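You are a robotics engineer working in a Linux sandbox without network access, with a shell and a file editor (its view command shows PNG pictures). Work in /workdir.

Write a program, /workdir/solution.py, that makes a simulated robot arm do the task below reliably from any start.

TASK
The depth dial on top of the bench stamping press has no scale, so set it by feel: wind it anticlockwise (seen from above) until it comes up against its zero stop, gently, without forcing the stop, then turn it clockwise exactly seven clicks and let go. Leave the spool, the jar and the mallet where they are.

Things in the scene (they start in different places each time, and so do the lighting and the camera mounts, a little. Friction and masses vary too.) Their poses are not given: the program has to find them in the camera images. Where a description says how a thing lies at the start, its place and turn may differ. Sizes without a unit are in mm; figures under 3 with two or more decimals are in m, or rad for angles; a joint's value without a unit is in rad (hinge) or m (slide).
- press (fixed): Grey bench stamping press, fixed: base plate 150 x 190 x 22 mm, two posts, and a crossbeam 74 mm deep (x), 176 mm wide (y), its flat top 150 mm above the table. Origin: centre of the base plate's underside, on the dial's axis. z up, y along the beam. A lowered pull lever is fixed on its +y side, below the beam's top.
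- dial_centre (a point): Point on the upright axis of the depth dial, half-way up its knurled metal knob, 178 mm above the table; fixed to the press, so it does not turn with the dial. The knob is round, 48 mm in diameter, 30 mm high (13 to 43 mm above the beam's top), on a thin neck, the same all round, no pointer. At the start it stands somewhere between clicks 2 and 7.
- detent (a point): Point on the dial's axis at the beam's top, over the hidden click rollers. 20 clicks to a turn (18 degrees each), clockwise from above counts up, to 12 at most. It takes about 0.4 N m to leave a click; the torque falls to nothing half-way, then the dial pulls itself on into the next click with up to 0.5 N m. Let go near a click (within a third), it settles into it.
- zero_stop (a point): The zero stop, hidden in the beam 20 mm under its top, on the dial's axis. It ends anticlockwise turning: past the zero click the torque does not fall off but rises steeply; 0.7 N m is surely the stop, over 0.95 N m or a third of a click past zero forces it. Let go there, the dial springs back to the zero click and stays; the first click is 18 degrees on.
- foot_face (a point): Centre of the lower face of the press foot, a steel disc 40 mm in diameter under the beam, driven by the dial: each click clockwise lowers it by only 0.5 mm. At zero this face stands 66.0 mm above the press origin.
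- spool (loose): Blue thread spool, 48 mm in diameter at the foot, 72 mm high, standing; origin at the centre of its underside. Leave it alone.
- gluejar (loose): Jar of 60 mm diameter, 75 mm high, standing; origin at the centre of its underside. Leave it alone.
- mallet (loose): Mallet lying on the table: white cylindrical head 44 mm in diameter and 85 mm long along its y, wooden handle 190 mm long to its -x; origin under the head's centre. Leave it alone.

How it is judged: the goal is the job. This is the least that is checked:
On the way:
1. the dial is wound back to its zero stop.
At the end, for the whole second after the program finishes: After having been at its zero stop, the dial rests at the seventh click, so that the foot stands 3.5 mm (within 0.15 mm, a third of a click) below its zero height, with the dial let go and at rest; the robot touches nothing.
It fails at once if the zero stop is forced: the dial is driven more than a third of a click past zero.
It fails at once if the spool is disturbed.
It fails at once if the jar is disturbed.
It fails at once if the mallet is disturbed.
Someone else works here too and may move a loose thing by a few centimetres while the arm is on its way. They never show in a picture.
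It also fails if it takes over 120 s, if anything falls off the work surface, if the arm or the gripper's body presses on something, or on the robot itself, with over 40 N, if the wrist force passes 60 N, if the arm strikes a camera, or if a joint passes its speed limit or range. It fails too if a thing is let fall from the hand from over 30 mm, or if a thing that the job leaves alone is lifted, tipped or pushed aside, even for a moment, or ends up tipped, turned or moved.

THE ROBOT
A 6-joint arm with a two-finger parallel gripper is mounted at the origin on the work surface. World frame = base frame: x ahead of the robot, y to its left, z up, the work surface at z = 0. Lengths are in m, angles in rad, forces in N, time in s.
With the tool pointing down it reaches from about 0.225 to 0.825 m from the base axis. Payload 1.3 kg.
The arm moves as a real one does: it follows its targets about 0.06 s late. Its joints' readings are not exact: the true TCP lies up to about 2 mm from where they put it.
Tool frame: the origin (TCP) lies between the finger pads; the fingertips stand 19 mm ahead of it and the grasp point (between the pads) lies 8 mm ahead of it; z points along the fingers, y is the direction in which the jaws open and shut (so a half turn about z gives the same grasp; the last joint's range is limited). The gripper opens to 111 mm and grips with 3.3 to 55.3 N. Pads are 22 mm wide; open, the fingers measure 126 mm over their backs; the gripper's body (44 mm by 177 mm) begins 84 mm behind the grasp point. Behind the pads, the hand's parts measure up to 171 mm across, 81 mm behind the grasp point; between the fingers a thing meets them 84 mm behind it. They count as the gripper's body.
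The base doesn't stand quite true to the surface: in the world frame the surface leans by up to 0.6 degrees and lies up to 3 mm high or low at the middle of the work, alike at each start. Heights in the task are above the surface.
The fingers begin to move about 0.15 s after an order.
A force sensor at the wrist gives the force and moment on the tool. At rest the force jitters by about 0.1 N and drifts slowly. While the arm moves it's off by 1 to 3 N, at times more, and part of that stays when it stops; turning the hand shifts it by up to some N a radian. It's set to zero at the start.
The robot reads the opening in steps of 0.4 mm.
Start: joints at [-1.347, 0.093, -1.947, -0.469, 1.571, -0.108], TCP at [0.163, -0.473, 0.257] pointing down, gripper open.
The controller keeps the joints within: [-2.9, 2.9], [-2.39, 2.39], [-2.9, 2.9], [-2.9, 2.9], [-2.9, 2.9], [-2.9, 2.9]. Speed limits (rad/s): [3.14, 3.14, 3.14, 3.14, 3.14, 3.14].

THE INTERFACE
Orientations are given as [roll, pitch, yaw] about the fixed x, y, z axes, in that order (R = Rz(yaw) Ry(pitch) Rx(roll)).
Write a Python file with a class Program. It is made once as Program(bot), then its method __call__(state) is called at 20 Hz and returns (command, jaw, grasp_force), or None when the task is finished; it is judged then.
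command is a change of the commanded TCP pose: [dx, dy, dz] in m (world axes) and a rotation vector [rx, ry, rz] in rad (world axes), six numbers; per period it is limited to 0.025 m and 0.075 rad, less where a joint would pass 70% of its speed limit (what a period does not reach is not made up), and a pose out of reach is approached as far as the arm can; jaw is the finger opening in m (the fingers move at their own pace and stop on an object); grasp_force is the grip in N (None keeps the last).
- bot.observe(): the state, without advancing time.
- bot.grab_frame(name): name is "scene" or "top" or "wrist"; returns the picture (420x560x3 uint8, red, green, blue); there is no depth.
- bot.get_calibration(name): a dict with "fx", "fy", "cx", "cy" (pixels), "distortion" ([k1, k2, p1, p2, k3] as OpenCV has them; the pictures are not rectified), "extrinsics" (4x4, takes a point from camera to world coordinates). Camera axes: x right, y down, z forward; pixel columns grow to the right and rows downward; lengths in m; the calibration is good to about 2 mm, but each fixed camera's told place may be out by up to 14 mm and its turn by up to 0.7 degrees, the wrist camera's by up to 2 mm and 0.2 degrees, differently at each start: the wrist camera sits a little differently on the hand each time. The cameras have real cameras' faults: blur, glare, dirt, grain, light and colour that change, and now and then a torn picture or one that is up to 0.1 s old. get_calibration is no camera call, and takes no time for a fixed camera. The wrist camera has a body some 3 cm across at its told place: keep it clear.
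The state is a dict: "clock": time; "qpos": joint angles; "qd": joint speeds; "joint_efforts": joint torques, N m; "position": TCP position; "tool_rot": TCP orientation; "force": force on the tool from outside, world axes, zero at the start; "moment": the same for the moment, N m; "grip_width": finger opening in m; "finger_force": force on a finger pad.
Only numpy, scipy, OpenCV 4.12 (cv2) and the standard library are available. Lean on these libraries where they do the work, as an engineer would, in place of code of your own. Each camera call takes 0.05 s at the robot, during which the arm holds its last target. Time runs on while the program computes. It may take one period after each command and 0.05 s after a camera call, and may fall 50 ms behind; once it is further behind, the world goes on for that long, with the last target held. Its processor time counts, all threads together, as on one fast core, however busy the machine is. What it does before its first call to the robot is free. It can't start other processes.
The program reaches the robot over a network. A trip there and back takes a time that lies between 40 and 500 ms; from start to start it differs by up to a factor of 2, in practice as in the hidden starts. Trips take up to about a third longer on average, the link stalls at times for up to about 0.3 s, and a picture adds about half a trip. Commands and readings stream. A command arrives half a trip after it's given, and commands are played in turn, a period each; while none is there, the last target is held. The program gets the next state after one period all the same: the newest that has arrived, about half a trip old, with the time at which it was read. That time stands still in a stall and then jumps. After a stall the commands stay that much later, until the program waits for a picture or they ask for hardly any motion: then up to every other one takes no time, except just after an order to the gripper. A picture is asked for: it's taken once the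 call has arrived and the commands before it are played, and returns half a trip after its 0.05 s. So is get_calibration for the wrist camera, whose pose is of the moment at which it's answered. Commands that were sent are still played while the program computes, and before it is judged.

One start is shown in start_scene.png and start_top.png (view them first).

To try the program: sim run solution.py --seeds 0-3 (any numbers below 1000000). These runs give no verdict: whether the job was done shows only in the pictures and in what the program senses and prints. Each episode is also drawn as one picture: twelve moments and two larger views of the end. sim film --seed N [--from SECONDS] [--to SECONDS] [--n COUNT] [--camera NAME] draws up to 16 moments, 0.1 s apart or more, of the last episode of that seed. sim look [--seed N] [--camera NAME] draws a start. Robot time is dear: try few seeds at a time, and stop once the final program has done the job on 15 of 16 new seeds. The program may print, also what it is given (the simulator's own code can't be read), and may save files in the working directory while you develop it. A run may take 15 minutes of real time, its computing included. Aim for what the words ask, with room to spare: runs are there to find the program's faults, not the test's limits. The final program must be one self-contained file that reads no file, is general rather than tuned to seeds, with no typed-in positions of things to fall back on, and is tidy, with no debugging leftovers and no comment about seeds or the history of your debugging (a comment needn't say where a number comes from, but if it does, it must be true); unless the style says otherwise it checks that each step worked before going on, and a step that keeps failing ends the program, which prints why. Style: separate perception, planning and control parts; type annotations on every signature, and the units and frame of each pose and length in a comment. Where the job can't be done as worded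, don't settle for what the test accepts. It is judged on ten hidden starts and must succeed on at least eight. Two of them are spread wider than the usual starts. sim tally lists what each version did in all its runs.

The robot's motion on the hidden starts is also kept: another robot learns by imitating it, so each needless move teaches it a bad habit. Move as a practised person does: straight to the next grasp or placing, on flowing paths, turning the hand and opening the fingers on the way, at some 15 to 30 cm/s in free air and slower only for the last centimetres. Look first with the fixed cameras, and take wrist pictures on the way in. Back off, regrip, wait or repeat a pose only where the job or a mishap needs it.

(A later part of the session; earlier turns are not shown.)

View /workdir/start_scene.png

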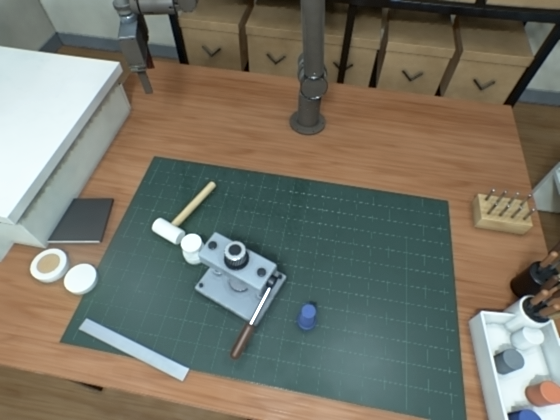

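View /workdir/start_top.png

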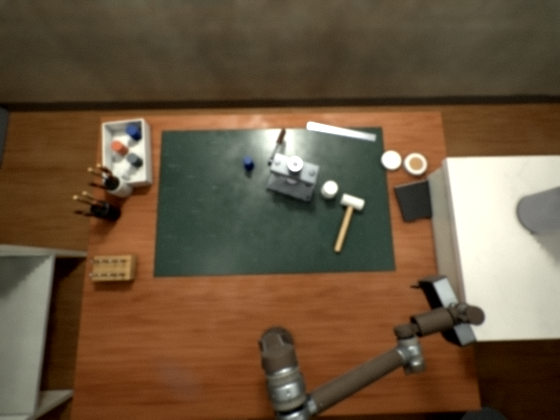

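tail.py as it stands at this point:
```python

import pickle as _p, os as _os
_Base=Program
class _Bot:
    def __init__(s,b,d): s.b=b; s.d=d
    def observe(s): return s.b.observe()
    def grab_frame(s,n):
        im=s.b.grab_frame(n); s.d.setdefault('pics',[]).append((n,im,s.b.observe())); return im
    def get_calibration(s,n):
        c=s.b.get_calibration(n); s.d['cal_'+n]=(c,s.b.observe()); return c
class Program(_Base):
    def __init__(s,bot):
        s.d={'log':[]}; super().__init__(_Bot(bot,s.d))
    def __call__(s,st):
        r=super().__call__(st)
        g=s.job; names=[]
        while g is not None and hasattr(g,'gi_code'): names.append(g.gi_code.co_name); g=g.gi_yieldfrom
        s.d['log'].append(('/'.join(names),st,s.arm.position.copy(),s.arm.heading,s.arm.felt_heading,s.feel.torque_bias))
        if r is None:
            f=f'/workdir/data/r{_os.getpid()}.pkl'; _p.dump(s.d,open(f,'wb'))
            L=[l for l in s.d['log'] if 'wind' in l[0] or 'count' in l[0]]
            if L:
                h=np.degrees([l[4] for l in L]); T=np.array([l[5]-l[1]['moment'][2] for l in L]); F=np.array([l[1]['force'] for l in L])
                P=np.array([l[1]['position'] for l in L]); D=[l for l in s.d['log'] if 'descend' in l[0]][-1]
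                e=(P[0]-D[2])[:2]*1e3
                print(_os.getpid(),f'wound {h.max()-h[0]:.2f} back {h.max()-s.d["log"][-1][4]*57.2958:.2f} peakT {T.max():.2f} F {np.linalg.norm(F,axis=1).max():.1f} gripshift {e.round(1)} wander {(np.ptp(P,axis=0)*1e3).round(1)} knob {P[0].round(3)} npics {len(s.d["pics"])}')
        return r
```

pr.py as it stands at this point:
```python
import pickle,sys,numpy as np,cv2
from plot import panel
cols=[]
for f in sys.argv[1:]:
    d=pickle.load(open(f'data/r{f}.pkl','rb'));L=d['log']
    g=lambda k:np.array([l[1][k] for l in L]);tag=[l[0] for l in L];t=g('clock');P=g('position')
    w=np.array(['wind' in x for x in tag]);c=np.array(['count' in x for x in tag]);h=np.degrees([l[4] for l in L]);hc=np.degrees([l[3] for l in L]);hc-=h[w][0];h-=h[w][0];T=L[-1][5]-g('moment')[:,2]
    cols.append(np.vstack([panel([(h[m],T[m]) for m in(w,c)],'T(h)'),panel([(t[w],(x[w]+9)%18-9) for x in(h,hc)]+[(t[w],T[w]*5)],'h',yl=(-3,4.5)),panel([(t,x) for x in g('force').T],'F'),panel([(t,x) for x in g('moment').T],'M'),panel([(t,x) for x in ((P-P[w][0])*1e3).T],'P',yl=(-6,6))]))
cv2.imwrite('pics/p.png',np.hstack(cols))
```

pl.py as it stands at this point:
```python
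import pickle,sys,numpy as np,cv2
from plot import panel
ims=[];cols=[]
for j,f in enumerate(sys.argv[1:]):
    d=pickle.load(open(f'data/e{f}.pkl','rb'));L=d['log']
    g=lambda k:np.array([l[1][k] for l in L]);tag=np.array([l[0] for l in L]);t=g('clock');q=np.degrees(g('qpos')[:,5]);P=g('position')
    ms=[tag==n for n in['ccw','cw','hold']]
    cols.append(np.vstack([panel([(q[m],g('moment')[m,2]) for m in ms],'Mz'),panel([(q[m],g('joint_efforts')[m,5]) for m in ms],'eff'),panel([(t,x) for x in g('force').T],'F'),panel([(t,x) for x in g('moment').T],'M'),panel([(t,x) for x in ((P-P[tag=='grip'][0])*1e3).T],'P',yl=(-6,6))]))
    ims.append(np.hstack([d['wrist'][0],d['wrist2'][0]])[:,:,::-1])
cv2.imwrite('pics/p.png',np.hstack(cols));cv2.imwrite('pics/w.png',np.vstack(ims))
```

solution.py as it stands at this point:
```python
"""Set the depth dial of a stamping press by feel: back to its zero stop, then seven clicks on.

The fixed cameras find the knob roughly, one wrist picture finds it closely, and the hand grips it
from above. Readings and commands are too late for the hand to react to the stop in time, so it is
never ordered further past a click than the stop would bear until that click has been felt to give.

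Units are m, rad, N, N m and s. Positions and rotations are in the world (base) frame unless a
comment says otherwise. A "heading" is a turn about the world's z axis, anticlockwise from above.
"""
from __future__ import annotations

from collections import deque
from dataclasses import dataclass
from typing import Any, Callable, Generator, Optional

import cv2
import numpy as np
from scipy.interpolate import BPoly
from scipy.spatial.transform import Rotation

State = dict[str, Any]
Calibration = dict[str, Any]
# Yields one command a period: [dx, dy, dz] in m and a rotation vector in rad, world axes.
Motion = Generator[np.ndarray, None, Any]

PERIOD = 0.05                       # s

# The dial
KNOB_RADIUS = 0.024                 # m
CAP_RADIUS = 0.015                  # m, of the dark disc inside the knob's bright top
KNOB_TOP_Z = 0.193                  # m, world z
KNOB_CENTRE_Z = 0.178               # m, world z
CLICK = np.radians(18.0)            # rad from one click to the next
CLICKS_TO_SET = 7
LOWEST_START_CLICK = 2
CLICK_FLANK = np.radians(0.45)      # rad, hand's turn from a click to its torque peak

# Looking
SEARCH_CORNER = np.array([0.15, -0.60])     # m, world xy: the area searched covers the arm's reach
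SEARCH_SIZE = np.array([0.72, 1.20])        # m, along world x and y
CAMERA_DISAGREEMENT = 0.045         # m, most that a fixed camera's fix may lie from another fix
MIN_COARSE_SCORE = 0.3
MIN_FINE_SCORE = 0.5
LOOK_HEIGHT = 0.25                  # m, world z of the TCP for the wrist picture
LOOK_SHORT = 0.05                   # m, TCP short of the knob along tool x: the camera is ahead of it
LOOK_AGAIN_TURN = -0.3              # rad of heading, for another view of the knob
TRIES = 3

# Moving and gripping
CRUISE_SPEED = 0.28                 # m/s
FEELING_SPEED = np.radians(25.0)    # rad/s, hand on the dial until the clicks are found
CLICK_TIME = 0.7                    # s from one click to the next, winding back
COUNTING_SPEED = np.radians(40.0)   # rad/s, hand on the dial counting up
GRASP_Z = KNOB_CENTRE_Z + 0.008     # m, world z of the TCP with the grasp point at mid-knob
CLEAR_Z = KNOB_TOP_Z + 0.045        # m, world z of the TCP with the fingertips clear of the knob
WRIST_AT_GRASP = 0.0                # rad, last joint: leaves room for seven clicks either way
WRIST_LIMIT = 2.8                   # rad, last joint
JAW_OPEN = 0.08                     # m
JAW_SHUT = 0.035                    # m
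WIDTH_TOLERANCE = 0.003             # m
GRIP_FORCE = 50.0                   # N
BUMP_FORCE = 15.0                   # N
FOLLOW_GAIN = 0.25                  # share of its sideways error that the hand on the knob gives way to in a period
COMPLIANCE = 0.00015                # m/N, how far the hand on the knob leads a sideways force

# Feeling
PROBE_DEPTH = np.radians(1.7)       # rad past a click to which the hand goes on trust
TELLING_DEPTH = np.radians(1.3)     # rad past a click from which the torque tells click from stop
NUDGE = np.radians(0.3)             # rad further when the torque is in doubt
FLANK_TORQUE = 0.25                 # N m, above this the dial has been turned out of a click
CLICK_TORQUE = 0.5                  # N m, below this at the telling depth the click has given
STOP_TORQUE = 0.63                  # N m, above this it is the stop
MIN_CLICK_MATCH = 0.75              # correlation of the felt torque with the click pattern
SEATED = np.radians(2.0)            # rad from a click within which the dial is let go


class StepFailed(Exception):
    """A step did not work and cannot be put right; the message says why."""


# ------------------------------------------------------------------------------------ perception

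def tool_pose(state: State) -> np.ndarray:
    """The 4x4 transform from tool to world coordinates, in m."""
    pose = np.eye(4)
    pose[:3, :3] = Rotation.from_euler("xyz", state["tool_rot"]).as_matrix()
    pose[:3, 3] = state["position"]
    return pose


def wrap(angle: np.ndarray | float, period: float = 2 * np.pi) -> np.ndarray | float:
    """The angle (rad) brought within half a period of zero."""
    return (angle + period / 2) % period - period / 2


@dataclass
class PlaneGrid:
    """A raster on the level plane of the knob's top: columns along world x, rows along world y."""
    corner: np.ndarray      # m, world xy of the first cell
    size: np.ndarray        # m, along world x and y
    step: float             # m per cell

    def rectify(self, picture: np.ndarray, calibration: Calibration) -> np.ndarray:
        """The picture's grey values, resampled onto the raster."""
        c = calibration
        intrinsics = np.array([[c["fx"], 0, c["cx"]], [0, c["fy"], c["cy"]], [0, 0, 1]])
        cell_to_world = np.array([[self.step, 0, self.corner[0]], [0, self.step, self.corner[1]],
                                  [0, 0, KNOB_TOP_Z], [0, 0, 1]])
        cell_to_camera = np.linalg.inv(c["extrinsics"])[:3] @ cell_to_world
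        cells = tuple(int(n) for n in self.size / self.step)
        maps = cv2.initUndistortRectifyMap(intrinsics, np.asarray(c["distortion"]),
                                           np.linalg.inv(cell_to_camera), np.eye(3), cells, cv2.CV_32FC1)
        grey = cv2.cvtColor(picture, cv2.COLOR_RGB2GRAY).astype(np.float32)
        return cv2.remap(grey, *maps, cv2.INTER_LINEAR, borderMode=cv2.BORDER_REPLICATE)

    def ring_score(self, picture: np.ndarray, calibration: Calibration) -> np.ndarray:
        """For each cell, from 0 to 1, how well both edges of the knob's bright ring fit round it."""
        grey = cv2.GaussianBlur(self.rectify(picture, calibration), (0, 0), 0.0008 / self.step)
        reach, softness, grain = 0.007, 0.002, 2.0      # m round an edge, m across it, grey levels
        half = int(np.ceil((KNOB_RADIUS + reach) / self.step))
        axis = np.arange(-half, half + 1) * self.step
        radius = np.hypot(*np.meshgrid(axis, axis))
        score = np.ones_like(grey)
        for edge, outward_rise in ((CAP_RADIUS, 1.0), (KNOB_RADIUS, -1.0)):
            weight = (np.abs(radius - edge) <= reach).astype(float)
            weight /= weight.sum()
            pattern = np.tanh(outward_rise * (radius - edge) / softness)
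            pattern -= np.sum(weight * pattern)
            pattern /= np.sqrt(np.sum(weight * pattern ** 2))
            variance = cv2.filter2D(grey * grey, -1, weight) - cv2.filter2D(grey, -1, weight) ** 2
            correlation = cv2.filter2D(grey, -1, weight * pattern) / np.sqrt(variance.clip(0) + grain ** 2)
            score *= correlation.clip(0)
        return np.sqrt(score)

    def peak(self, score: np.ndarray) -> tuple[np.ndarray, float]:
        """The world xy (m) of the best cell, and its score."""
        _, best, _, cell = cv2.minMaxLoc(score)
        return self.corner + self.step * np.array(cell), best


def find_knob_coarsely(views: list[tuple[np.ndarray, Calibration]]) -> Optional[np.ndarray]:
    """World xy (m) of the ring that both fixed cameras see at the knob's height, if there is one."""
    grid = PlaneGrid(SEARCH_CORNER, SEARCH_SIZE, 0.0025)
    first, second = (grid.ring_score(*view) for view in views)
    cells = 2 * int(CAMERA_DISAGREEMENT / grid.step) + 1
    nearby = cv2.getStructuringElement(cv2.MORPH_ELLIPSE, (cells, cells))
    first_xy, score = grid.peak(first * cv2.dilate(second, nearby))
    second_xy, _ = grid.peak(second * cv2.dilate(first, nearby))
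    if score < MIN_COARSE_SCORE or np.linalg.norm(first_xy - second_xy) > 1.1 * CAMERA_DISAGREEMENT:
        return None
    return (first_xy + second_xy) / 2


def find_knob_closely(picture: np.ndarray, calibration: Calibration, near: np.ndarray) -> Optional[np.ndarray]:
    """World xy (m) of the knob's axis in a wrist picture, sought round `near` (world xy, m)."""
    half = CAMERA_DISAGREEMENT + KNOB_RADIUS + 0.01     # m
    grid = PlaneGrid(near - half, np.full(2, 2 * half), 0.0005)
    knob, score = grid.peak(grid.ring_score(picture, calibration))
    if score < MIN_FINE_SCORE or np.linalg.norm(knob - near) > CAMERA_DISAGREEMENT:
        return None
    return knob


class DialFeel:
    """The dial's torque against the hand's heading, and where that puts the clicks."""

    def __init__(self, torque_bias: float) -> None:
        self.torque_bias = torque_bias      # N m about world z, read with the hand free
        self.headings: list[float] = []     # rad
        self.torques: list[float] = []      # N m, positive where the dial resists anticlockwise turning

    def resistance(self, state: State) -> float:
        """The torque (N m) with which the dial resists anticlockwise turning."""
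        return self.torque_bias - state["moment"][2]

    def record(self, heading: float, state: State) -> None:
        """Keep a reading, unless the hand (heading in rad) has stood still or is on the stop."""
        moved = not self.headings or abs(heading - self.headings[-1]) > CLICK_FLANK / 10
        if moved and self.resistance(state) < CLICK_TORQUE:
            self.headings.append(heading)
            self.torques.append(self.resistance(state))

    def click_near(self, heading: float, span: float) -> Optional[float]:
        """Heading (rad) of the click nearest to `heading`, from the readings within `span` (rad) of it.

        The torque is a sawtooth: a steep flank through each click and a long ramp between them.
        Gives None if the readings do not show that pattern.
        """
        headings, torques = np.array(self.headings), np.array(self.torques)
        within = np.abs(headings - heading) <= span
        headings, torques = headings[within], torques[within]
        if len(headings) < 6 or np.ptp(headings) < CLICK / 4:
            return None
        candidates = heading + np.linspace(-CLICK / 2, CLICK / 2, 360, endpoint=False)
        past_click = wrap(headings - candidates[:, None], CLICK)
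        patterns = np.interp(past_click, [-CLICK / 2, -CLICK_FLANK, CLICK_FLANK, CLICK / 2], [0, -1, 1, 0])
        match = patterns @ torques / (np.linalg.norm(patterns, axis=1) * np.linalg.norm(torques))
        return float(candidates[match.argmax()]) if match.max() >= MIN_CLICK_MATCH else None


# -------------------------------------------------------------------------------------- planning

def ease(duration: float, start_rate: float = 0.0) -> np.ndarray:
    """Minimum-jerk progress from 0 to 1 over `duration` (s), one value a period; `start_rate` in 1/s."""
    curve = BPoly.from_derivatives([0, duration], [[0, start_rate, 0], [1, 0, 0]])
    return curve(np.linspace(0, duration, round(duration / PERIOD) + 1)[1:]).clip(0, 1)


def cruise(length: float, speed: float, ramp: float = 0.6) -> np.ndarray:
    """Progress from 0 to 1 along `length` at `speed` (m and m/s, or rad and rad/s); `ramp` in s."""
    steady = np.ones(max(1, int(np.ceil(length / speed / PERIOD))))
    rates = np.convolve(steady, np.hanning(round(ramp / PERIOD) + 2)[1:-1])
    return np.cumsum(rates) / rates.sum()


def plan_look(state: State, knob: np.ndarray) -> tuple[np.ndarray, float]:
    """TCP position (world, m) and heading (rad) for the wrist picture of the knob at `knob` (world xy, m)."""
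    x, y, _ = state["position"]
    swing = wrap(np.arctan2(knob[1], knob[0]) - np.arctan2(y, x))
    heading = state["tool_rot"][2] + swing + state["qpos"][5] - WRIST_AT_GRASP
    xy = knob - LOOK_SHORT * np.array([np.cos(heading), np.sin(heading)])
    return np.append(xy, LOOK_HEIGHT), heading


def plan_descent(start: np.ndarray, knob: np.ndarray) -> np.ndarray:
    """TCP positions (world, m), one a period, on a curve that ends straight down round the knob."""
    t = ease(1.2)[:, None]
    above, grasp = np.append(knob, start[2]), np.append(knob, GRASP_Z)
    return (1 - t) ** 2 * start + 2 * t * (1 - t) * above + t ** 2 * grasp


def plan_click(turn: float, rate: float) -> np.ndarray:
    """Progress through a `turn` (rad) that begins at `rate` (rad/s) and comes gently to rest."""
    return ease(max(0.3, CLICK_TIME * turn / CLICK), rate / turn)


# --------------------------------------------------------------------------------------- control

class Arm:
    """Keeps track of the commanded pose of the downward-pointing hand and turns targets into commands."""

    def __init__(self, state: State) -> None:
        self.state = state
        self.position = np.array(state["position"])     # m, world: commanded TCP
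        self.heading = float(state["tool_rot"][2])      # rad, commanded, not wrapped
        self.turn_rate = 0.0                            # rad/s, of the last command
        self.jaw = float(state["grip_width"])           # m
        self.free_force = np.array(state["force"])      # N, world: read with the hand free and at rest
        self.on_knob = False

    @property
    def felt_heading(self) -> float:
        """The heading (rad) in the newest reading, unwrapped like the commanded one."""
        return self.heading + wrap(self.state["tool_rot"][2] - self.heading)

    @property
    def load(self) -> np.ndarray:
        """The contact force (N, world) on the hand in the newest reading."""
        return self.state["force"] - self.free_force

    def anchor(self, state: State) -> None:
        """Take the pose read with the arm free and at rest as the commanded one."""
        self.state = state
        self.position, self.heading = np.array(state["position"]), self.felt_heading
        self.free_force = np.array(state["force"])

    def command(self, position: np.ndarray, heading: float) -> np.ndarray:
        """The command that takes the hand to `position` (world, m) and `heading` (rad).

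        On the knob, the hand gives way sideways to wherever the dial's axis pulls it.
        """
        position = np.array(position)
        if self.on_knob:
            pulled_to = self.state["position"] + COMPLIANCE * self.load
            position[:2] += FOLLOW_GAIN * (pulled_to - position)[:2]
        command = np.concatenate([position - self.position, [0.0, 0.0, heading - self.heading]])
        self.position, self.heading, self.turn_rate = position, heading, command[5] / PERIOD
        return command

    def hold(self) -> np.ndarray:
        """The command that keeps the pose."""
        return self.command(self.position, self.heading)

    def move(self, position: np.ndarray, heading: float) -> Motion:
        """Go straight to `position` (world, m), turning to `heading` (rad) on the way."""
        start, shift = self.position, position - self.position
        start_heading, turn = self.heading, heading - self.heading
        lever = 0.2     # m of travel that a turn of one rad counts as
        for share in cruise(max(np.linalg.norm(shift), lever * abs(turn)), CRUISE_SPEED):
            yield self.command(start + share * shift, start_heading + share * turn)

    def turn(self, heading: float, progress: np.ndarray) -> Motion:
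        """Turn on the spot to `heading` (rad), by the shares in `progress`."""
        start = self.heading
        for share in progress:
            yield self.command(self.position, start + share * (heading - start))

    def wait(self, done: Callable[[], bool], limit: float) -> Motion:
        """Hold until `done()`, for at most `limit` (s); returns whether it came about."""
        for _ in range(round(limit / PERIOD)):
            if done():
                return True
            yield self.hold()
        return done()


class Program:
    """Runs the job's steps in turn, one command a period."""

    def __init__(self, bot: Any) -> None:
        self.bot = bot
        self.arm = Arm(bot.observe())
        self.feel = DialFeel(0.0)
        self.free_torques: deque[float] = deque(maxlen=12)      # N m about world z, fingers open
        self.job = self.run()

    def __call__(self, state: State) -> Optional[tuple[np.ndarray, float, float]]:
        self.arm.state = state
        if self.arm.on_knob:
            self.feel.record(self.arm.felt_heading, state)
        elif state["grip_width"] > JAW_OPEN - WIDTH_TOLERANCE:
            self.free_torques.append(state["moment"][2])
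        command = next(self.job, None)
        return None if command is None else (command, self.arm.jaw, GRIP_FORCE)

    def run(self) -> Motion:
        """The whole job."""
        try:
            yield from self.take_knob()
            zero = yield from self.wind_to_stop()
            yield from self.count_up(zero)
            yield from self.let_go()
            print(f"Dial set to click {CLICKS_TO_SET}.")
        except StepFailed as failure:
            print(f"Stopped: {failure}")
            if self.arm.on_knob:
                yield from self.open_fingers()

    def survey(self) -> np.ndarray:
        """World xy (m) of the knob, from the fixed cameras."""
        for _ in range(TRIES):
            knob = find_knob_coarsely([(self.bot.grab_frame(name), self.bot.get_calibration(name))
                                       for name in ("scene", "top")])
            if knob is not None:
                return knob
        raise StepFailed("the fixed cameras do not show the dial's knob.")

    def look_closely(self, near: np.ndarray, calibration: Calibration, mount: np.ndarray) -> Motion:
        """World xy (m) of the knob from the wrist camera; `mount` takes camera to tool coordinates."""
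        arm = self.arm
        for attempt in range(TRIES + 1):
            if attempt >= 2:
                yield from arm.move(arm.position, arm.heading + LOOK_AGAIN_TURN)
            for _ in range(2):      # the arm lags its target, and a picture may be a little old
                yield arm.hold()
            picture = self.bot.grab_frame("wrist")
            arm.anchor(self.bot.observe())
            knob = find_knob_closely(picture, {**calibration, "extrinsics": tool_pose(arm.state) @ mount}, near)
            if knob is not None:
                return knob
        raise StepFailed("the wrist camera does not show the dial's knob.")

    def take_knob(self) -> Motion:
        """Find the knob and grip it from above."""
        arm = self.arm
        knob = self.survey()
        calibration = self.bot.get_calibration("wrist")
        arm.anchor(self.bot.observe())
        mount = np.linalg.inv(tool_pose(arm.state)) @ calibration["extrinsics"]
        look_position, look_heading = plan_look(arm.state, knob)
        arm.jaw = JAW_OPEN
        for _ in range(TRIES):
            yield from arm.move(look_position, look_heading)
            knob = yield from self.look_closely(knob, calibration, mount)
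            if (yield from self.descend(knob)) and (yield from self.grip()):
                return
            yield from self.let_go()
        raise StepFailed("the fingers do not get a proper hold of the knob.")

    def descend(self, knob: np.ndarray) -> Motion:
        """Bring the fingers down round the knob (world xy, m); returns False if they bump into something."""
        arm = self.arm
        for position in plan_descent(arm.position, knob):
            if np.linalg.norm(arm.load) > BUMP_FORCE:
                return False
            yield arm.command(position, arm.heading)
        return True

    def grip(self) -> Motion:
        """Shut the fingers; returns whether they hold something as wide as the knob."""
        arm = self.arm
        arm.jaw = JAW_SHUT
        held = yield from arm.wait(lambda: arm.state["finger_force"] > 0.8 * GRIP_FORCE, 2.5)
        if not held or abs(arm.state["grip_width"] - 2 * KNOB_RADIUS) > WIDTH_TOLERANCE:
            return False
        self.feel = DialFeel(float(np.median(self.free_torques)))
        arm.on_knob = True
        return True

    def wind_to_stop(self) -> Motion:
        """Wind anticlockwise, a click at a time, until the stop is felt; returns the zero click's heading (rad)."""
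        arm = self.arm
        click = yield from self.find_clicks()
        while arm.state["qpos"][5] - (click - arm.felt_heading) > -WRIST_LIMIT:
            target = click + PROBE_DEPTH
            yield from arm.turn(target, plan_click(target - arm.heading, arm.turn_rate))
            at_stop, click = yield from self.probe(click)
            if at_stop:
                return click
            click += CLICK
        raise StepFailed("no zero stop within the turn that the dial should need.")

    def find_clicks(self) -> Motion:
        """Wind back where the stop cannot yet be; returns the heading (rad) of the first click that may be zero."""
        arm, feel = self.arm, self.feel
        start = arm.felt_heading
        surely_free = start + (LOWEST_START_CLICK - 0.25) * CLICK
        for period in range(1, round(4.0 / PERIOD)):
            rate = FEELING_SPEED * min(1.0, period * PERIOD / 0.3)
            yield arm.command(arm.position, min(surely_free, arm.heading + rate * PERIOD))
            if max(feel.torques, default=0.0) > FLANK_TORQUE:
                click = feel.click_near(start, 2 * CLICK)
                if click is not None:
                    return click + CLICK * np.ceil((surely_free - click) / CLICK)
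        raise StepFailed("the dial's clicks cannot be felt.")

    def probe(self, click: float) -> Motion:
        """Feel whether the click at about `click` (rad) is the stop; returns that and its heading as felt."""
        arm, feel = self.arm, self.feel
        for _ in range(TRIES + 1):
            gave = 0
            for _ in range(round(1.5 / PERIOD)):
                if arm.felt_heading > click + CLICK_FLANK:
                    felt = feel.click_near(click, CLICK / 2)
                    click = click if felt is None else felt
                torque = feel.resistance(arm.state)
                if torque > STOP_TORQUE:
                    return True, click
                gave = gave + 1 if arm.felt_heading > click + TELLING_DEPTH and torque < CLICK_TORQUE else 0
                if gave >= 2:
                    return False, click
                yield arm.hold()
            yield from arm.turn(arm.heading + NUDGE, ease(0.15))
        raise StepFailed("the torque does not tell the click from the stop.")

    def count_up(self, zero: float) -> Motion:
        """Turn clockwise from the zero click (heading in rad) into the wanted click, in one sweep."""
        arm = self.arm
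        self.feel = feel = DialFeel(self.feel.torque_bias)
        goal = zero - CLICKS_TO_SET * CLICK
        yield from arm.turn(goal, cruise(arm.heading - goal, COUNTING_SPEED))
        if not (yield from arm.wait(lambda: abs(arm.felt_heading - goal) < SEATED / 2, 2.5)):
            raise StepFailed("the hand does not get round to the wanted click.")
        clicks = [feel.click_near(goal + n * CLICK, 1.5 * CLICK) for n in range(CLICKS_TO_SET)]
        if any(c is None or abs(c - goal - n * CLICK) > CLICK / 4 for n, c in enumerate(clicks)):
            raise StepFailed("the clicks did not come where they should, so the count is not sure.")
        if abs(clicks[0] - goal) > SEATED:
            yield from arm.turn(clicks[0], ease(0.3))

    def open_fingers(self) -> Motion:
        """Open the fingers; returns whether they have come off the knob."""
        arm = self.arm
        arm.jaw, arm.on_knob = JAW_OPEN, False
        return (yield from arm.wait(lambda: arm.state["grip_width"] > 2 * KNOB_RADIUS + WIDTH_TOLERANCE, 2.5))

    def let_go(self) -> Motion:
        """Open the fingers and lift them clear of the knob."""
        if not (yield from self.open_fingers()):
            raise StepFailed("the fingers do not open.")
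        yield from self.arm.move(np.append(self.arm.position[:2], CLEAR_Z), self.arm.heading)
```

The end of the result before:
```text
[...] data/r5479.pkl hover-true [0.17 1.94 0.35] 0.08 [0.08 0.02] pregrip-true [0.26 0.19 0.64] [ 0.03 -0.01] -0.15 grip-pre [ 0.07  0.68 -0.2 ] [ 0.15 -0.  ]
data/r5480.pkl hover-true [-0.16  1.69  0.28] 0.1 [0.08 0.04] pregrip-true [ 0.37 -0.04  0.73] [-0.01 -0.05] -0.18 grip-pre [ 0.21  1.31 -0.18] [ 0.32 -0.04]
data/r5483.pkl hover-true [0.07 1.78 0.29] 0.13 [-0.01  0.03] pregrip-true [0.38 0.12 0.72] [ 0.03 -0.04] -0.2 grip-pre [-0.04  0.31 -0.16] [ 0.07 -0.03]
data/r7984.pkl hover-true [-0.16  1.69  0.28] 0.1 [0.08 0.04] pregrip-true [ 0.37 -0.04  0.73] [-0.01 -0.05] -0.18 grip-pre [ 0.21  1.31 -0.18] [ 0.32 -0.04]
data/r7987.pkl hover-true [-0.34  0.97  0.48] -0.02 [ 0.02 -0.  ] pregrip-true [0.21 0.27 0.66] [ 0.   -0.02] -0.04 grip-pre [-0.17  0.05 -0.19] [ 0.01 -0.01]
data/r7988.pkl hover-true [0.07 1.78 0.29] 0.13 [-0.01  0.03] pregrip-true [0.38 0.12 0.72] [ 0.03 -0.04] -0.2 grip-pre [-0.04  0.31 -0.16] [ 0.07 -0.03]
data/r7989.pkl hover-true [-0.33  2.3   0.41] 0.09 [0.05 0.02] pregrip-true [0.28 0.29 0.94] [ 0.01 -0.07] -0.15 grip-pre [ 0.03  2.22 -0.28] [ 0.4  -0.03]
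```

```bash
cd /workdir; python3 - <<'E'
s=open('solution.py').read()
def rep(a,b):
    global s
    assert s.count(a)==1,a
    s=s.replace(a,b)
rep("feel.click_near(click, CLICK / 2)","feel.click_near(click, 1.25 * CLICK)")
rep("PROBE_DEPTH = np.radians(1.7)       #","PROBE_DEPTH = np.radians(1.6)       #")
rep("TELLING_DEPTH = np.radians(1.3)","TELLING_DEPTH = np.radians(1.0)")
rep("STOP_TORQUE = 0.63 ","STOP_TORQUE = 0.62 ")
rep("< SEATED / 2, 2.5","< SEATED, 2.5")
rep("ramp: float = 0.6","ramp: float = 0.8")
rep("import deque\n","import XX\n");s=s.replace("from collections import XX\n","")
rep('''        self.free_torques: deque[float] = deque(maxlen=12)      # N m about world z, fingers open
''','')
rep('''        elif state["grip_width"] > JAW_OPEN - WIDTH_TOLERANCE:
            self.free_torques.append(state["moment"][2])
''','')
a=s.index("        arm.jaw = JAW_SHUT");b=s.index("    def wind_to_stop")
s=s[:a]+'''        arm.jaw = JAW_SHUT
        free_torques = [arm.state["moment"][2]]     # N m about world z
        for _ in range(round(REPLY_LIMIT / PERIOD)):
            yield arm.hold()
            width = arm.state["grip_width"]
            if arm.state["finger_force"] > 0.8 * GRIP_FORCE:
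                self.feel = DialFeel(float(np.median(free_torques)))
                arm.on_knob = abs(width - 2 * KNOB_RADIUS) < WIDTH_TOLERANCE
                break
            if width > FREE_WIDTH:
                free_torques.append(arm.state["moment"][2])
                if width < JAW_OPEN - WIDTH_TOLERANCE:      # the fingers move, so the hand has arrived
                    arm.anchor(arm.state)
        return arm.on_knob

'''+s[b:]
rep("WIDTH_TOLERANCE = 0.003 ","FREE_WIDTH = 0.057                  # m, wider than this the fingers are off the knob\nWIDTH_TOLERANCE = 0.003 ")
rep("PERIOD = 0.05                       # s\n","PERIOD = 0.05                       # s\nREPLY_LIMIT = 2.5                   # s within which an order must show in the readings\n")
rep("< SEATED, 2.5","< SEATED, REPLY_LIMIT")
rep("> 2 * KNOB_RADIUS + WIDTH_TOLERANCE, 2.5","> FREE_WIDTH, REPLY_LIMIT")
open('solution.py','w').write(s)
t=open('tail.py').read()
t=t.replace("        if r is None:\n","        if r is None:\n            s.bot.grab_frame('wrist');s.bot.grab_frame('wrist')\n").replace('len(s.d["pics"])','len(s.d["pics"])-2')
open('tail.py','w').write(t)
E
cat > chk.py <<'E'
import pickle,numpy as np,cv2,sys,solution as S
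def stripes(d,pic,knob):
    c,s0=d['cal_wrist'];c={**c,'extrinsics':S.tool_pose(pic[2])@np.linalg.inv(S.tool_pose(s0))@c['extrinsics']}
    g=S.PlaneGrid(knob-.07,np.full(2,.14),.0005);k,sc=g.peak(g.ring_score(pic[1],c))
    im=S.PlaneGrid(k-.03,np.full(2,.06001),.00025).rectify(pic[1],c);y,x=np.mgrid[:240,:240]-120;r=np.hypot(x,y)/4
    hp=(im-cv2.GaussianBlur(im,(0,0),4))*((r<13)|((r>17)&(r<21)));F=np.abs(np.fft.fftshift(np.fft.fft2(hp,(1024,1024))))**2
    v,u=np.mgrid[:1024,:1024]-512;m=(np.hypot(u,v)>60)&(np.hypot(u,v)<260);a=np.degrees(np.arctan2(v,u))%180
    H=np.bincount(a[m].round().astype(int)%180,F[m],180);H=np.convolve(np.r_[H[-2:],H,H[:2]],[1,2,3,2,1],'valid')
    return H.argmax(),H.max()/np.median(H),sc,cv2.normalize(im,None,0,255,cv2.NORM_MINMAX).astype('u1')
ims=[]
for f in sys.argv[1:]:
    d=pickle.load(open(f'data/r{f}.pkl','rb'));L=d['log'];W=[l for l in L if 'wind' in l[0] or 'count' in l[0]]
    knob=W[0][1]['position'][:2];n=round((max(l[4] for l in W)-W[0][4])/S.CLICK)
    a=stripes(d,d['pics'][-3],knob);b=stripes(d,d['pics'][-1],knob)
    R=[l for l in L if 'let_go' in l[0]];P=np.array([l[1]['position'] for l in R])
    print(f,'start click',n,'stripe err deg',(b[0]-a[0]+(7-n)*18+90)%180-90,'snr',round(a[1],1),round(b[1],1),'score',round(a[2],2),'twitch mm',(np.linalg.norm(P[:,:2]-P[0,:2],axis=1).max()*1e3).round(1),'zero stripe',(a[0]+n*18)%180)
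    ims.append(np.vstack([a[3],b[3]]))
cv2.imwrite('pics/w.png',np.hstack(ims[:8]))
E
cat solution.py tail.py > dev.py; sim run dev.py --seeds 3-6 | tee out.txt; python3 chk.py $(grep wound out.txt | awk '{print $1}')
```

View /workdir/pics/w.png

```text
seed 3: ran (16.67 s, 0.09 s of it while the program computed)
  peaks (forces smoothed over 0.04 s; joint_speed as a share of its limit): {'wrist_N': 7.31, 'joint_speed': 0.56}
  printed:
    Dial set to click 7.
    10349 wound 37.45 back 127.47 peakT 0.75 F 7.5 gripshift [ 0.1 -1. ] wander [1.7 1.2 0.1] knob [ 0.451 -0.184  0.186] npics 3
seed 4: ran (22.21 s, 0.1 s of it while the program computed)
  peaks (forces smoothed over 0.04 s; joint_speed as a share of its limit): {'wrist_N': 5.96, 'joint_speed': 0.61}
  printed:
    Dial set to click 7.
    10350 wound 91.35 back 127.27 peakT 0.70 F 7.8 gripshift [ 0.3 -0.6] wander [0.8 1.4 0.1] knob [0.621 0.062 0.186] npics 3
seed 5: ran (19.17 s, 0.1 s of it while the program computed)
  peaks (forces smoothed over 0.04 s; joint_speed as a share of its limit): {'wrist_N': 14.66, 'joint_speed': 0.54}
  printed:
    Dial set to click 7.
    10354 wound 37.47 back 127.40 peakT 0.79 F 15.4 gripshift [0.6 0.3] wander [2.3 3.3 0.2] knob [ 0.672 -0.009  0.186] npics 3
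seed 6: ran (21.52 s, 0.1 s of it while the program computed)
  peaks (forces smoothed over 0.04 s; joint_speed as a share of its limit): {'wrist_N': 7.04, 'joint_speed': 0.58}
  printed:
    Dial set to click 7.
    10352 wound 109.45 back 127.45 peakT 0.80 F 6.6 gripshift [0.6 0.1] wander [0.5 0.6 0.1] knob [ 0.534 -0.003  0.186] npics 3
seed 3 drawn, picture: /workdir/pics/film_24_3.png
seed 4 drawn, picture: /workdir/pics/film_24_4.png
seed 5 drawn, picture: /workdir/pics/film_24_5.png
seed 6 drawn, picture: /workdir/pics/film_24_6.png
4 run
10349 start click 2 stripe err deg -90 snr 17.6 17.3 score 0.91 twitch mm 4.9 zero stripe 94
10350 start click 5 stripe err deg -1 snr 6.7 13.3 score 0.81 twitch mm 2.9 zero stripe 158
10354 start click 2 stripe err deg -90 snr 53.0 30.4 score 0.77 twitch mm 4.3 zero stripe 168
10352 start click 6 stripe err deg -90 snr 12.3 16.7 score 0.91 twitch mm 3.6 zero stripe 173
```

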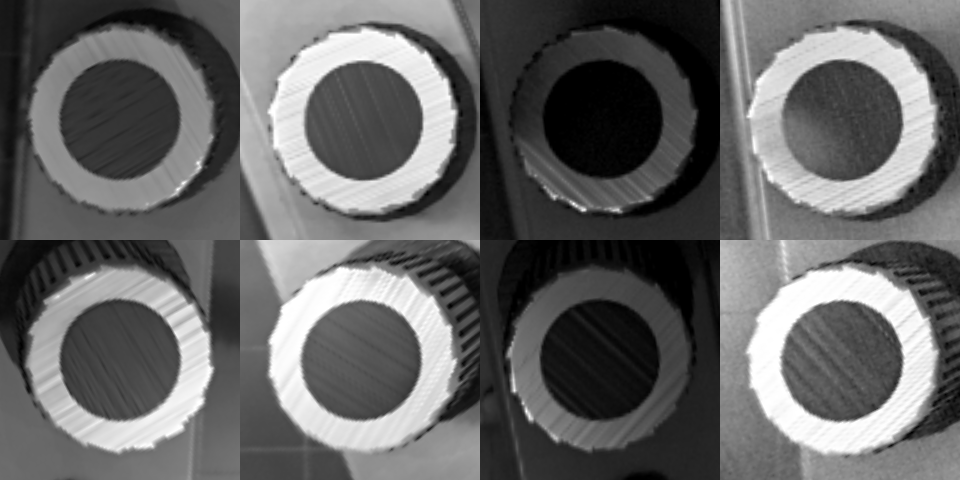

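```bash
cd /workdir; python3 - <<'E'
s=open('solution.py').read()
def rep(a,b):
    global s
    assert s.count(a)==1,a
    s=s.replace(a,b)
rep("PROBE_DEPTH = np.radians(1.6)","PROBE_DEPTH = np.radians(1.5)")
rep('''    if score < MIN_COARSE_SCORE or np.linalg.norm(first_xy - second_xy) > 1.1 * CAMERA_DISAGREEMENT:
        return None
    return (first_xy + second_xy) / 2
''','''    return (first_xy + second_xy) / 2 if score >= MIN_COARSE_SCORE else None
''')
rep('''        for _ in range(TRIES + 1):
            gave = 0
''','''        for attempt in range(TRIES + 1):
            if attempt:
                yield from arm.turn(arm.heading + NUDGE, ease(0.15))
            gave = 0        # readings in a row that show the torque falling off
''')
rep('''                yield arm.hold()
            yield from arm.turn(arm.heading + NUDGE, ease(0.15))
''','''                yield arm.hold()
''')
rep("round(1.5 / PERIOD)","round(PROBE_WAIT / PERIOD)")
rep("FLANK_TORQUE = 0.25","PROBE_WAIT = 1.5                    # s to wait for a clear reading before a nudge\nFLANK_TORQUE = 0.25")
open('solution.py','w').write(s)
E
sed -i 's/(7-n)\*18+90)%180-90/(7-n)*18+45)%90-45/; s/,.zero stripe.,(a\[0\]+n\*18)%180//' chk.py; cat solution.py
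```

```text
"""Set the depth dial of a stamping press by feel: back to its zero stop, then seven clicks on.

The fixed cameras find the knob roughly, one wrist picture finds it closely, and the hand grips it
from above. Readings and commands are too late for the hand to react to the stop in time, so it is
never ordered further past a click than the stop would bear until that click has been felt to give.

Units are m, rad, N, N m and s. Positions and rotations are in the world (base) frame unless a
comment says otherwise. A "heading" is a turn about the world's z axis, anticlockwise from above.
"""
from __future__ import annotations

from dataclasses import dataclass
from typing import Any, Callable, Generator, Optional

import cv2
import numpy as np
from scipy.interpolate import BPoly
from scipy.spatial.transform import Rotation

State = dict[str, Any]
Calibration = dict[str, Any]
# Yields one command a period: [dx, dy, dz] in m and a rotation vector in rad, world axes.
Motion = Generator[np.ndarray, None, Any]

PERIOD = 0.05                       # s
REPLY_LIMIT = 2.5                   # s within which an order must show in the readings

# The dial
KNOB_RADIUS = 0.024                 # m
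CAP_RADIUS = 0.015                  # m, of the dark disc inside the knob's bright top
KNOB_TOP_Z = 0.193                  # m, world z
KNOB_CENTRE_Z = 0.178               # m, world z
CLICK = np.radians(18.0)            # rad from one click to the next
CLICKS_TO_SET = 7
LOWEST_START_CLICK = 2
CLICK_FLANK = np.radians(0.45)      # rad, hand's turn from a click to its torque peak

# Looking
SEARCH_CORNER = np.array([0.15, -0.60])     # m, world xy: the area searched covers the arm's reach
SEARCH_SIZE = np.array([0.72, 1.20])        # m, along world x and y
CAMERA_DISAGREEMENT = 0.045         # m, most that a fixed camera's fix may lie from another fix
MIN_COARSE_SCORE = 0.3
MIN_FINE_SCORE = 0.5
LOOK_HEIGHT = 0.25                  # m, world z of the TCP for the wrist picture
LOOK_SHORT = 0.05                   # m, TCP short of the knob along tool x: the camera is ahead of it
LOOK_AGAIN_TURN = -0.3              # rad of heading, for another view of the knob
TRIES = 3

# Moving and gripping
CRUISE_SPEED = 0.28                 # m/s
FEELING_SPEED = np.radians(25.0)    # rad/s, hand on the dial until the clicks are found
CLICK_TIME = 0.7                    # s from one click to the next, winding back
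COUNTING_SPEED = np.radians(40.0)   # rad/s, hand on the dial counting up
GRASP_Z = KNOB_CENTRE_Z + 0.008     # m, world z of the TCP with the grasp point at mid-knob
CLEAR_Z = KNOB_TOP_Z + 0.045        # m, world z of the TCP with the fingertips clear of the knob
WRIST_AT_GRASP = 0.0                # rad, last joint: leaves room for seven clicks either way
WRIST_LIMIT = 2.8                   # rad, last joint
JAW_OPEN = 0.08                     # m
JAW_SHUT = 0.035                    # m
FREE_WIDTH = 0.057                  # m, wider than this the fingers are off the knob
WIDTH_TOLERANCE = 0.003             # m
GRIP_FORCE = 50.0                   # N
BUMP_FORCE = 15.0                   # N
FOLLOW_GAIN = 0.25                  # share of its sideways error that the hand on the knob gives way to in a period
COMPLIANCE = 0.00015                # m/N, how far the hand on the knob leads a sideways force

# Feeling
PROBE_DEPTH = np.radians(1.5)       # rad past a click to which the hand goes on trust
TELLING_DEPTH = np.radians(1.0)     # rad past a click from which the torque tells click from stop
NUDGE = np.radians(0.3)             # rad further when the torque is in doubt
PROBE_WAIT = 1.5                    # s to wait for a clear reading before a nudge
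FLANK_TORQUE = 0.25                 # N m, above this the dial has been turned out of a click
CLICK_TORQUE = 0.5                  # N m, below this at the telling depth the click has given
STOP_TORQUE = 0.62                  # N m, above this it is the stop
MIN_CLICK_MATCH = 0.75              # correlation of the felt torque with the click pattern
SEATED = np.radians(2.0)            # rad from a click within which the dial is let go


class StepFailed(Exception):
    """A step did not work and cannot be put right; the message says why."""


# ------------------------------------------------------------------------------------ perception

def tool_pose(state: State) -> np.ndarray:
    """The 4x4 transform from tool to world coordinates, in m."""
    pose = np.eye(4)
    pose[:3, :3] = Rotation.from_euler("xyz", state["tool_rot"]).as_matrix()
    pose[:3, 3] = state["position"]
    return pose


def wrap(angle: np.ndarray | float, period: float = 2 * np.pi) -> np.ndarray | float:
    """The angle (rad) brought within half a period of zero."""
    return (angle + period / 2) % period - period / 2


@dataclass
class PlaneGrid:
    """A raster on the level plane of the knob's top: columns along world x, rows along world y."""
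    corner: np.ndarray      # m, world xy of the first cell
    size: np.ndarray        # m, along world x and y
    step: float             # m per cell

    def rectify(self, picture: np.ndarray, calibration: Calibration) -> np.ndarray:
        """The picture's grey values, resampled onto the raster."""
        c = calibration
        intrinsics = np.array([[c["fx"], 0, c["cx"]], [0, c["fy"], c["cy"]], [0, 0, 1]])
        cell_to_world = np.array([[self.step, 0, self.corner[0]], [0, self.step, self.corner[1]],
                                  [0, 0, KNOB_TOP_Z], [0, 0, 1]])
        cell_to_camera = np.linalg.inv(c["extrinsics"])[:3] @ cell_to_world
        cells = tuple(int(n) for n in self.size / self.step)
        maps = cv2.initUndistortRectifyMap(intrinsics, np.asarray(c["distortion"]),
                                           np.linalg.inv(cell_to_camera), np.eye(3), cells, cv2.CV_32FC1)
        grey = cv2.cvtColor(picture, cv2.COLOR_RGB2GRAY).astype(np.float32)
        return cv2.remap(grey, *maps, cv2.INTER_LINEAR, borderMode=cv2.BORDER_REPLICATE)

    def ring_score(self, picture: np.ndarray, calibration: Calibration) -> np.ndarray:
        """For each cell, from 0 to 1, how well both edges of the knob's bright ring fit round it."""
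        grey = cv2.GaussianBlur(self.rectify(picture, calibration), (0, 0), 0.0008 / self.step)
        reach, softness, grain = 0.007, 0.002, 2.0      # m round an edge, m across it, grey levels
        half = int(np.ceil((KNOB_RADIUS + reach) / self.step))
        axis = np.arange(-half, half + 1) * self.step
        radius = np.hypot(*np.meshgrid(axis, axis))
        score = np.ones_like(grey)
        for edge, outward_rise in ((CAP_RADIUS, 1.0), (KNOB_RADIUS, -1.0)):
            weight = (np.abs(radius - edge) <= reach).astype(float)
            weight /= weight.sum()
            pattern = np.tanh(outward_rise * (radius - edge) / softness)
            pattern -= np.sum(weight * pattern)
            pattern /= np.sqrt(np.sum(weight * pattern ** 2))
            variance = cv2.filter2D(grey * grey, -1, weight) - cv2.filter2D(grey, -1, weight) ** 2
            correlation = cv2.filter2D(grey, -1, weight * pattern) / np.sqrt(variance.clip(0) + grain ** 2)
            score *= correlation.clip(0)
        return np.sqrt(score)

    def peak(self, score: np.ndarray) -> tuple[np.ndarray, float]:
        """The world xy (m) of the best cell, and its score."""
        _, best, _, cell = cv2.minMaxLoc(score)
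        return self.corner + self.step * np.array(cell), best


def find_knob_coarsely(views: list[tuple[np.ndarray, Calibration]]) -> Optional[np.ndarray]:
    """World xy (m) of the ring that both fixed cameras see at the knob's height, if there is one."""
    grid = PlaneGrid(SEARCH_CORNER, SEARCH_SIZE, 0.0025)
    first, second = (grid.ring_score(*view) for view in views)
    cells = 2 * int(CAMERA_DISAGREEMENT / grid.step) + 1
    nearby = cv2.getStructuringElement(cv2.MORPH_ELLIPSE, (cells, cells))
    first_xy, score = grid.peak(first * cv2.dilate(second, nearby))
    second_xy, _ = grid.peak(second * cv2.dilate(first, nearby))
    return (first_xy + second_xy) / 2 if score >= MIN_COARSE_SCORE else None


def find_knob_closely(picture: np.ndarray, calibration: Calibration, near: np.ndarray) -> Optional[np.ndarray]:
    """World xy (m) of the knob's axis in a wrist picture, sought round `near` (world xy, m)."""
    half = CAMERA_DISAGREEMENT + KNOB_RADIUS + 0.01     # m
    grid = PlaneGrid(near - half, np.full(2, 2 * half), 0.0005)
    knob, score = grid.peak(grid.ring_score(picture, calibration))
    if score < MIN_FINE_SCORE or np.linalg.norm(knob - near) > CAMERA_DISAGREEMENT:
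        return None
    return knob


class DialFeel:
    """The dial's torque against the hand's heading, and where that puts the clicks."""

    def __init__(self, torque_bias: float) -> None:
        self.torque_bias = torque_bias      # N m about world z, read with the hand free
        self.headings: list[float] = []     # rad
        self.torques: list[float] = []      # N m, positive where the dial resists anticlockwise turning

    def resistance(self, state: State) -> float:
        """The torque (N m) with which the dial resists anticlockwise turning."""
        return self.torque_bias - state["moment"][2]

    def record(self, heading: float, state: State) -> None:
        """Keep a reading, unless the hand (heading in rad) has stood still or is on the stop."""
        moved = not self.headings or abs(heading - self.headings[-1]) > CLICK_FLANK / 10
        if moved and self.resistance(state) < CLICK_TORQUE:
            self.headings.append(heading)
            self.torques.append(self.resistance(state))

    def click_near(self, heading: float, span: float) -> Optional[float]:
        """Heading (rad) of the click nearest to `heading`, from the readings within `span` (rad) of it.

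        The torque is a sawtooth: a steep flank through each click and a long ramp between them.
        Gives None if the readings do not show that pattern.
        """
        headings, torques = np.array(self.headings), np.array(self.torques)
        within = np.abs(headings - heading) <= span
        headings, torques = headings[within], torques[within]
        if len(headings) < 6 or np.ptp(headings) < CLICK / 4:
            return None
        candidates = heading + np.linspace(-CLICK / 2, CLICK / 2, 360, endpoint=False)
        past_click = wrap(headings - candidates[:, None], CLICK)
        patterns = np.interp(past_click, [-CLICK / 2, -CLICK_FLANK, CLICK_FLANK, CLICK / 2], [0, -1, 1, 0])
        match = patterns @ torques / (np.linalg.norm(patterns, axis=1) * np.linalg.norm(torques))
        return float(candidates[match.argmax()]) if match.max() >= MIN_CLICK_MATCH else None


# -------------------------------------------------------------------------------------- planning

def ease(duration: float, start_rate: float = 0.0) -> np.ndarray:
    """Minimum-jerk progress from 0 to 1 over `duration` (s), one value a period; `start_rate` in 1/s."""
    curve = BPoly.from_derivatives([0, duration], [[0, start_rate, 0], [1, 0, 0]])
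    return curve(np.linspace(0, duration, round(duration / PERIOD) + 1)[1:]).clip(0, 1)


def cruise(length: float, speed: float, ramp: float = 0.8) -> np.ndarray:
    """Progress from 0 to 1 along `length` at `speed` (m and m/s, or rad and rad/s); `ramp` in s."""
    steady = np.ones(max(1, int(np.ceil(length / speed / PERIOD))))
    rates = np.convolve(steady, np.hanning(round(ramp / PERIOD) + 2)[1:-1])
    return np.cumsum(rates) / rates.sum()


def plan_look(state: State, knob: np.ndarray) -> tuple[np.ndarray, float]:
    """TCP position (world, m) and heading (rad) for the wrist picture of the knob at `knob` (world xy, m)."""
    x, y, _ = state["position"]
    swing = wrap(np.arctan2(knob[1], knob[0]) - np.arctan2(y, x))
    heading = state["tool_rot"][2] + swing + state["qpos"][5] - WRIST_AT_GRASP
    xy = knob - LOOK_SHORT * np.array([np.cos(heading), np.sin(heading)])
    return np.append(xy, LOOK_HEIGHT), heading


def plan_descent(start: np.ndarray, knob: np.ndarray) -> np.ndarray:
    """TCP positions (world, m), one a period, on a curve that ends straight down round the knob."""
    t = ease(1.2)[:, None]
    above, grasp = np.append(knob, start[2]), np.append(knob, GRASP_Z)
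    return (1 - t) ** 2 * start + 2 * t * (1 - t) * above + t ** 2 * grasp


def plan_click(turn: float, rate: float) -> np.ndarray:
    """Progress through a `turn` (rad) that begins at `rate` (rad/s) and comes gently to rest."""
    return ease(max(0.3, CLICK_TIME * turn / CLICK), rate / turn)


# --------------------------------------------------------------------------------------- control

class Arm:
    """Keeps track of the commanded pose of the downward-pointing hand and turns targets into commands."""

    def __init__(self, state: State) -> None:
        self.state = state
        self.position = np.array(state["position"])     # m, world: commanded TCP
        self.heading = float(state["tool_rot"][2])      # rad, commanded, not wrapped
        self.turn_rate = 0.0                            # rad/s, of the last command
        self.jaw = float(state["grip_width"])           # m
        self.free_force = np.array(state["force"])      # N, world: read with the hand free and at rest
        self.on_knob = False

    @property
    def felt_heading(self) -> float:
        """The heading (rad) in the newest reading, unwrapped like the commanded one."""
        return self.heading + wrap(self.state["tool_rot"][2] - self.heading)

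    @property
    def load(self) -> np.ndarray:
        """The contact force (N, world) on the hand in the newest reading."""
        return self.state["force"] - self.free_force

    def anchor(self, state: State) -> None:
        """Take the pose read with the arm free and at rest as the commanded one."""
        self.state = state
        self.position, self.heading = np.array(state["position"]), self.felt_heading
        self.free_force = np.array(state["force"])

    def command(self, position: np.ndarray, heading: float) -> np.ndarray:
        """The command that takes the hand to `position` (world, m) and `heading` (rad).

        On the knob, the hand gives way sideways to wherever the dial's axis pulls it.
        """
        position = np.array(position)
        if self.on_knob:
            pulled_to = self.state["position"] + COMPLIANCE * self.load
            position[:2] += FOLLOW_GAIN * (pulled_to - position)[:2]
        command = np.concatenate([position - self.position, [0.0, 0.0, heading - self.heading]])
        self.position, self.heading, self.turn_rate = position, heading, command[5] / PERIOD
        return command

    def hold(self) -> np.ndarray:
        """The command that keeps the pose."""
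        return self.command(self.position, self.heading)

    def move(self, position: np.ndarray, heading: float) -> Motion:
        """Go straight to `position` (world, m), turning to `heading` (rad) on the way."""
        start, shift = self.position, position - self.position
        start_heading, turn = self.heading, heading - self.heading
        lever = 0.2     # m of travel that a turn of one rad counts as
        for share in cruise(max(np.linalg.norm(shift), lever * abs(turn)), CRUISE_SPEED):
            yield self.command(start + share * shift, start_heading + share * turn)

    def turn(self, heading: float, progress: np.ndarray) -> Motion:
        """Turn on the spot to `heading` (rad), by the shares in `progress`."""
        start = self.heading
        for share in progress:
            yield self.command(self.position, start + share * (heading - start))

    def wait(self, done: Callable[[], bool], limit: float) -> Motion:
        """Hold until `done()`, for at most `limit` (s); returns whether it came about."""
        for _ in range(round(limit / PERIOD)):
            if done():
                return True
            yield self.hold()
        return done()


class Program:
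    """Runs the job's steps in turn, one command a period."""

    def __init__(self, bot: Any) -> None:
        self.bot = bot
        self.arm = Arm(bot.observe())
        self.feel = DialFeel(0.0)
        self.job = self.run()

    def __call__(self, state: State) -> Optional[tuple[np.ndarray, float, float]]:
        self.arm.state = state
        if self.arm.on_knob:
            self.feel.record(self.arm.felt_heading, state)
        command = next(self.job, None)
        return None if command is None else (command, self.arm.jaw, GRIP_FORCE)

    def run(self) -> Motion:
        """The whole job."""
        try:
            yield from self.take_knob()
            zero = yield from self.wind_to_stop()
            yield from self.count_up(zero)
            yield from self.let_go()
            print(f"Dial set to click {CLICKS_TO_SET}.")
        except StepFailed as failure:
            print(f"Stopped: {failure}")
            if self.arm.on_knob:
                yield from self.open_fingers()

    def survey(self) -> np.ndarray:
        """World xy (m) of the knob, from the fixed cameras."""
        for _ in range(TRIES):
            knob = find_knob_coarsely([(self.bot.grab_frame(name), self.bot.get_calibration(name))
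                                       for name in ("scene", "top")])
            if knob is not None:
                return knob
        raise StepFailed("the fixed cameras do not show the dial's knob.")

    def look_closely(self, near: np.ndarray, calibration: Calibration, mount: np.ndarray) -> Motion:
        """World xy (m) of the knob from the wrist camera; `mount` takes camera to tool coordinates."""
        arm = self.arm
        for attempt in range(TRIES + 1):
            if attempt >= 2:
                yield from arm.move(arm.position, arm.heading + LOOK_AGAIN_TURN)
            for _ in range(2):      # the arm lags its target, and a picture may be a little old
                yield arm.hold()
            picture = self.bot.grab_frame("wrist")
            arm.anchor(self.bot.observe())
            knob = find_knob_closely(picture, {**calibration, "extrinsics": tool_pose(arm.state) @ mount}, near)
            if knob is not None:
                return knob
        raise StepFailed("the wrist camera does not show the dial's knob.")

    def take_knob(self) -> Motion:
        """Find the knob and grip it from above."""
        arm = self.arm
        knob = self.survey()
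        calibration = self.bot.get_calibration("wrist")
        arm.anchor(self.bot.observe())
        mount = np.linalg.inv(tool_pose(arm.state)) @ calibration["extrinsics"]
        look_position, look_heading = plan_look(arm.state, knob)
        arm.jaw = JAW_OPEN
        for _ in range(TRIES):
            yield from arm.move(look_position, look_heading)
            knob = yield from self.look_closely(knob, calibration, mount)
            if (yield from self.descend(knob)) and (yield from self.grip()):
                return
            yield from self.let_go()
        raise StepFailed("the fingers do not get a proper hold of the knob.")

    def descend(self, knob: np.ndarray) -> Motion:
        """Bring the fingers down round the knob (world xy, m); returns False if they bump into something."""
        arm = self.arm
        for position in plan_descent(arm.position, knob):
            if np.linalg.norm(arm.load) > BUMP_FORCE:
                return False
            yield arm.command(position, arm.heading)
        return True

    def grip(self) -> Motion:
        """Shut the fingers; returns whether they hold something as wide as the knob."""
        arm = self.arm
        arm.jaw = JAW_SHUT
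        free_torques = [arm.state["moment"][2]]     # N m about world z
        for _ in range(round(REPLY_LIMIT / PERIOD)):
            yield arm.hold()
            width = arm.state["grip_width"]
            if arm.state["finger_force"] > 0.8 * GRIP_FORCE:
                self.feel = DialFeel(float(np.median(free_torques)))
                arm.on_knob = abs(width - 2 * KNOB_RADIUS) < WIDTH_TOLERANCE
                break
            if width > FREE_WIDTH:
                free_torques.append(arm.state["moment"][2])
                if width < JAW_OPEN - WIDTH_TOLERANCE:      # the fingers move, so the hand has arrived
                    arm.anchor(arm.state)
        return arm.on_knob

    def wind_to_stop(self) -> Motion:
        """Wind anticlockwise, a click at a time, until the stop is felt; returns the zero click's heading (rad)."""
        arm = self.arm
        click = yield from self.find_clicks()
        while arm.state["qpos"][5] - (click - arm.felt_heading) > -WRIST_LIMIT:
            target = click + PROBE_DEPTH
            yield from arm.turn(target, plan_click(target - arm.heading, arm.turn_rate))
            at_stop, click = yield from self.probe(click)
            if at_stop:
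                return click
            click += CLICK
        raise StepFailed("no zero stop within the turn that the dial should need.")

    def find_clicks(self) -> Motion:
        """Wind back where the stop cannot yet be; returns the heading (rad) of the first click that may be zero."""
        arm, feel = self.arm, self.feel
        start = arm.felt_heading
        surely_free = start + (LOWEST_START_CLICK - 0.25) * CLICK
        for period in range(1, round(4.0 / PERIOD)):
            rate = FEELING_SPEED * min(1.0, period * PERIOD / 0.3)
            yield arm.command(arm.position, min(surely_free, arm.heading + rate * PERIOD))
            if max(feel.torques, default=0.0) > FLANK_TORQUE:
                click = feel.click_near(start, 2 * CLICK)
                if click is not None:
                    return click + CLICK * np.ceil((surely_free - click) / CLICK)
        raise StepFailed("the dial's clicks cannot be felt.")

    def probe(self, click: float) -> Motion:
        """Feel whether the click at about `click` (rad) is the stop; returns that and its heading as felt."""
        arm, feel = self.arm, self.feel
        for attempt in range(TRIES + 1):
            if attempt:
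                yield from arm.turn(arm.heading + NUDGE, ease(0.15))
            gave = 0        # readings in a row that show the torque falling off
            for _ in range(round(PROBE_WAIT / PERIOD)):
                if arm.felt_heading > click + CLICK_FLANK:
                    felt = feel.click_near(click, 1.25 * CLICK)
                    click = click if felt is None else felt
                torque = feel.resistance(arm.state)
                if torque > STOP_TORQUE:
                    return True, click
                gave = gave + 1 if arm.felt_heading > click + TELLING_DEPTH and torque < CLICK_TORQUE else 0
                if gave >= 2:
                    return False, click
                yield arm.hold()
        raise StepFailed("the torque does not tell the click from the stop.")

    def count_up(self, zero: float) -> Motion:
        """Turn clockwise from the zero click (heading in rad) into the wanted click, in one sweep."""
        arm = self.arm
        self.feel = feel = DialFeel(self.feel.torque_bias)
        goal = zero - CLICKS_TO_SET * CLICK
        yield from arm.turn(goal, cruise(arm.heading - goal, COUNTING_SPEED))
        if not (yield from arm.wait(lambda: abs(arm.felt_heading - goal) < SEATED, REPLY_LIMIT)):
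            raise StepFailed("the hand does not get round to the wanted click.")
        clicks = [feel.click_near(goal + n * CLICK, 1.5 * CLICK) for n in range(CLICKS_TO_SET)]
        if any(c is None or abs(c - goal - n * CLICK) > CLICK / 4 for n, c in enumerate(clicks)):
            raise StepFailed("the clicks did not come where they should, so the count is not sure.")
        if abs(clicks[0] - goal) > SEATED:
            yield from arm.turn(clicks[0], ease(0.3))

    def open_fingers(self) -> Motion:
        """Open the fingers; returns whether they have come off the knob."""
        arm = self.arm
        arm.jaw, arm.on_knob = JAW_OPEN, False
        return (yield from arm.wait(lambda: arm.state["grip_width"] > FREE_WIDTH, REPLY_LIMIT))

    def let_go(self) -> Motion:
        """Open the fingers and lift them clear of the knob."""
        if not (yield from self.open_fingers()):
            raise StepFailed("the fingers do not open.")
        yield from self.arm.move(np.append(self.arm.position[:2], CLEAR_Z), self.arm.heading)
```

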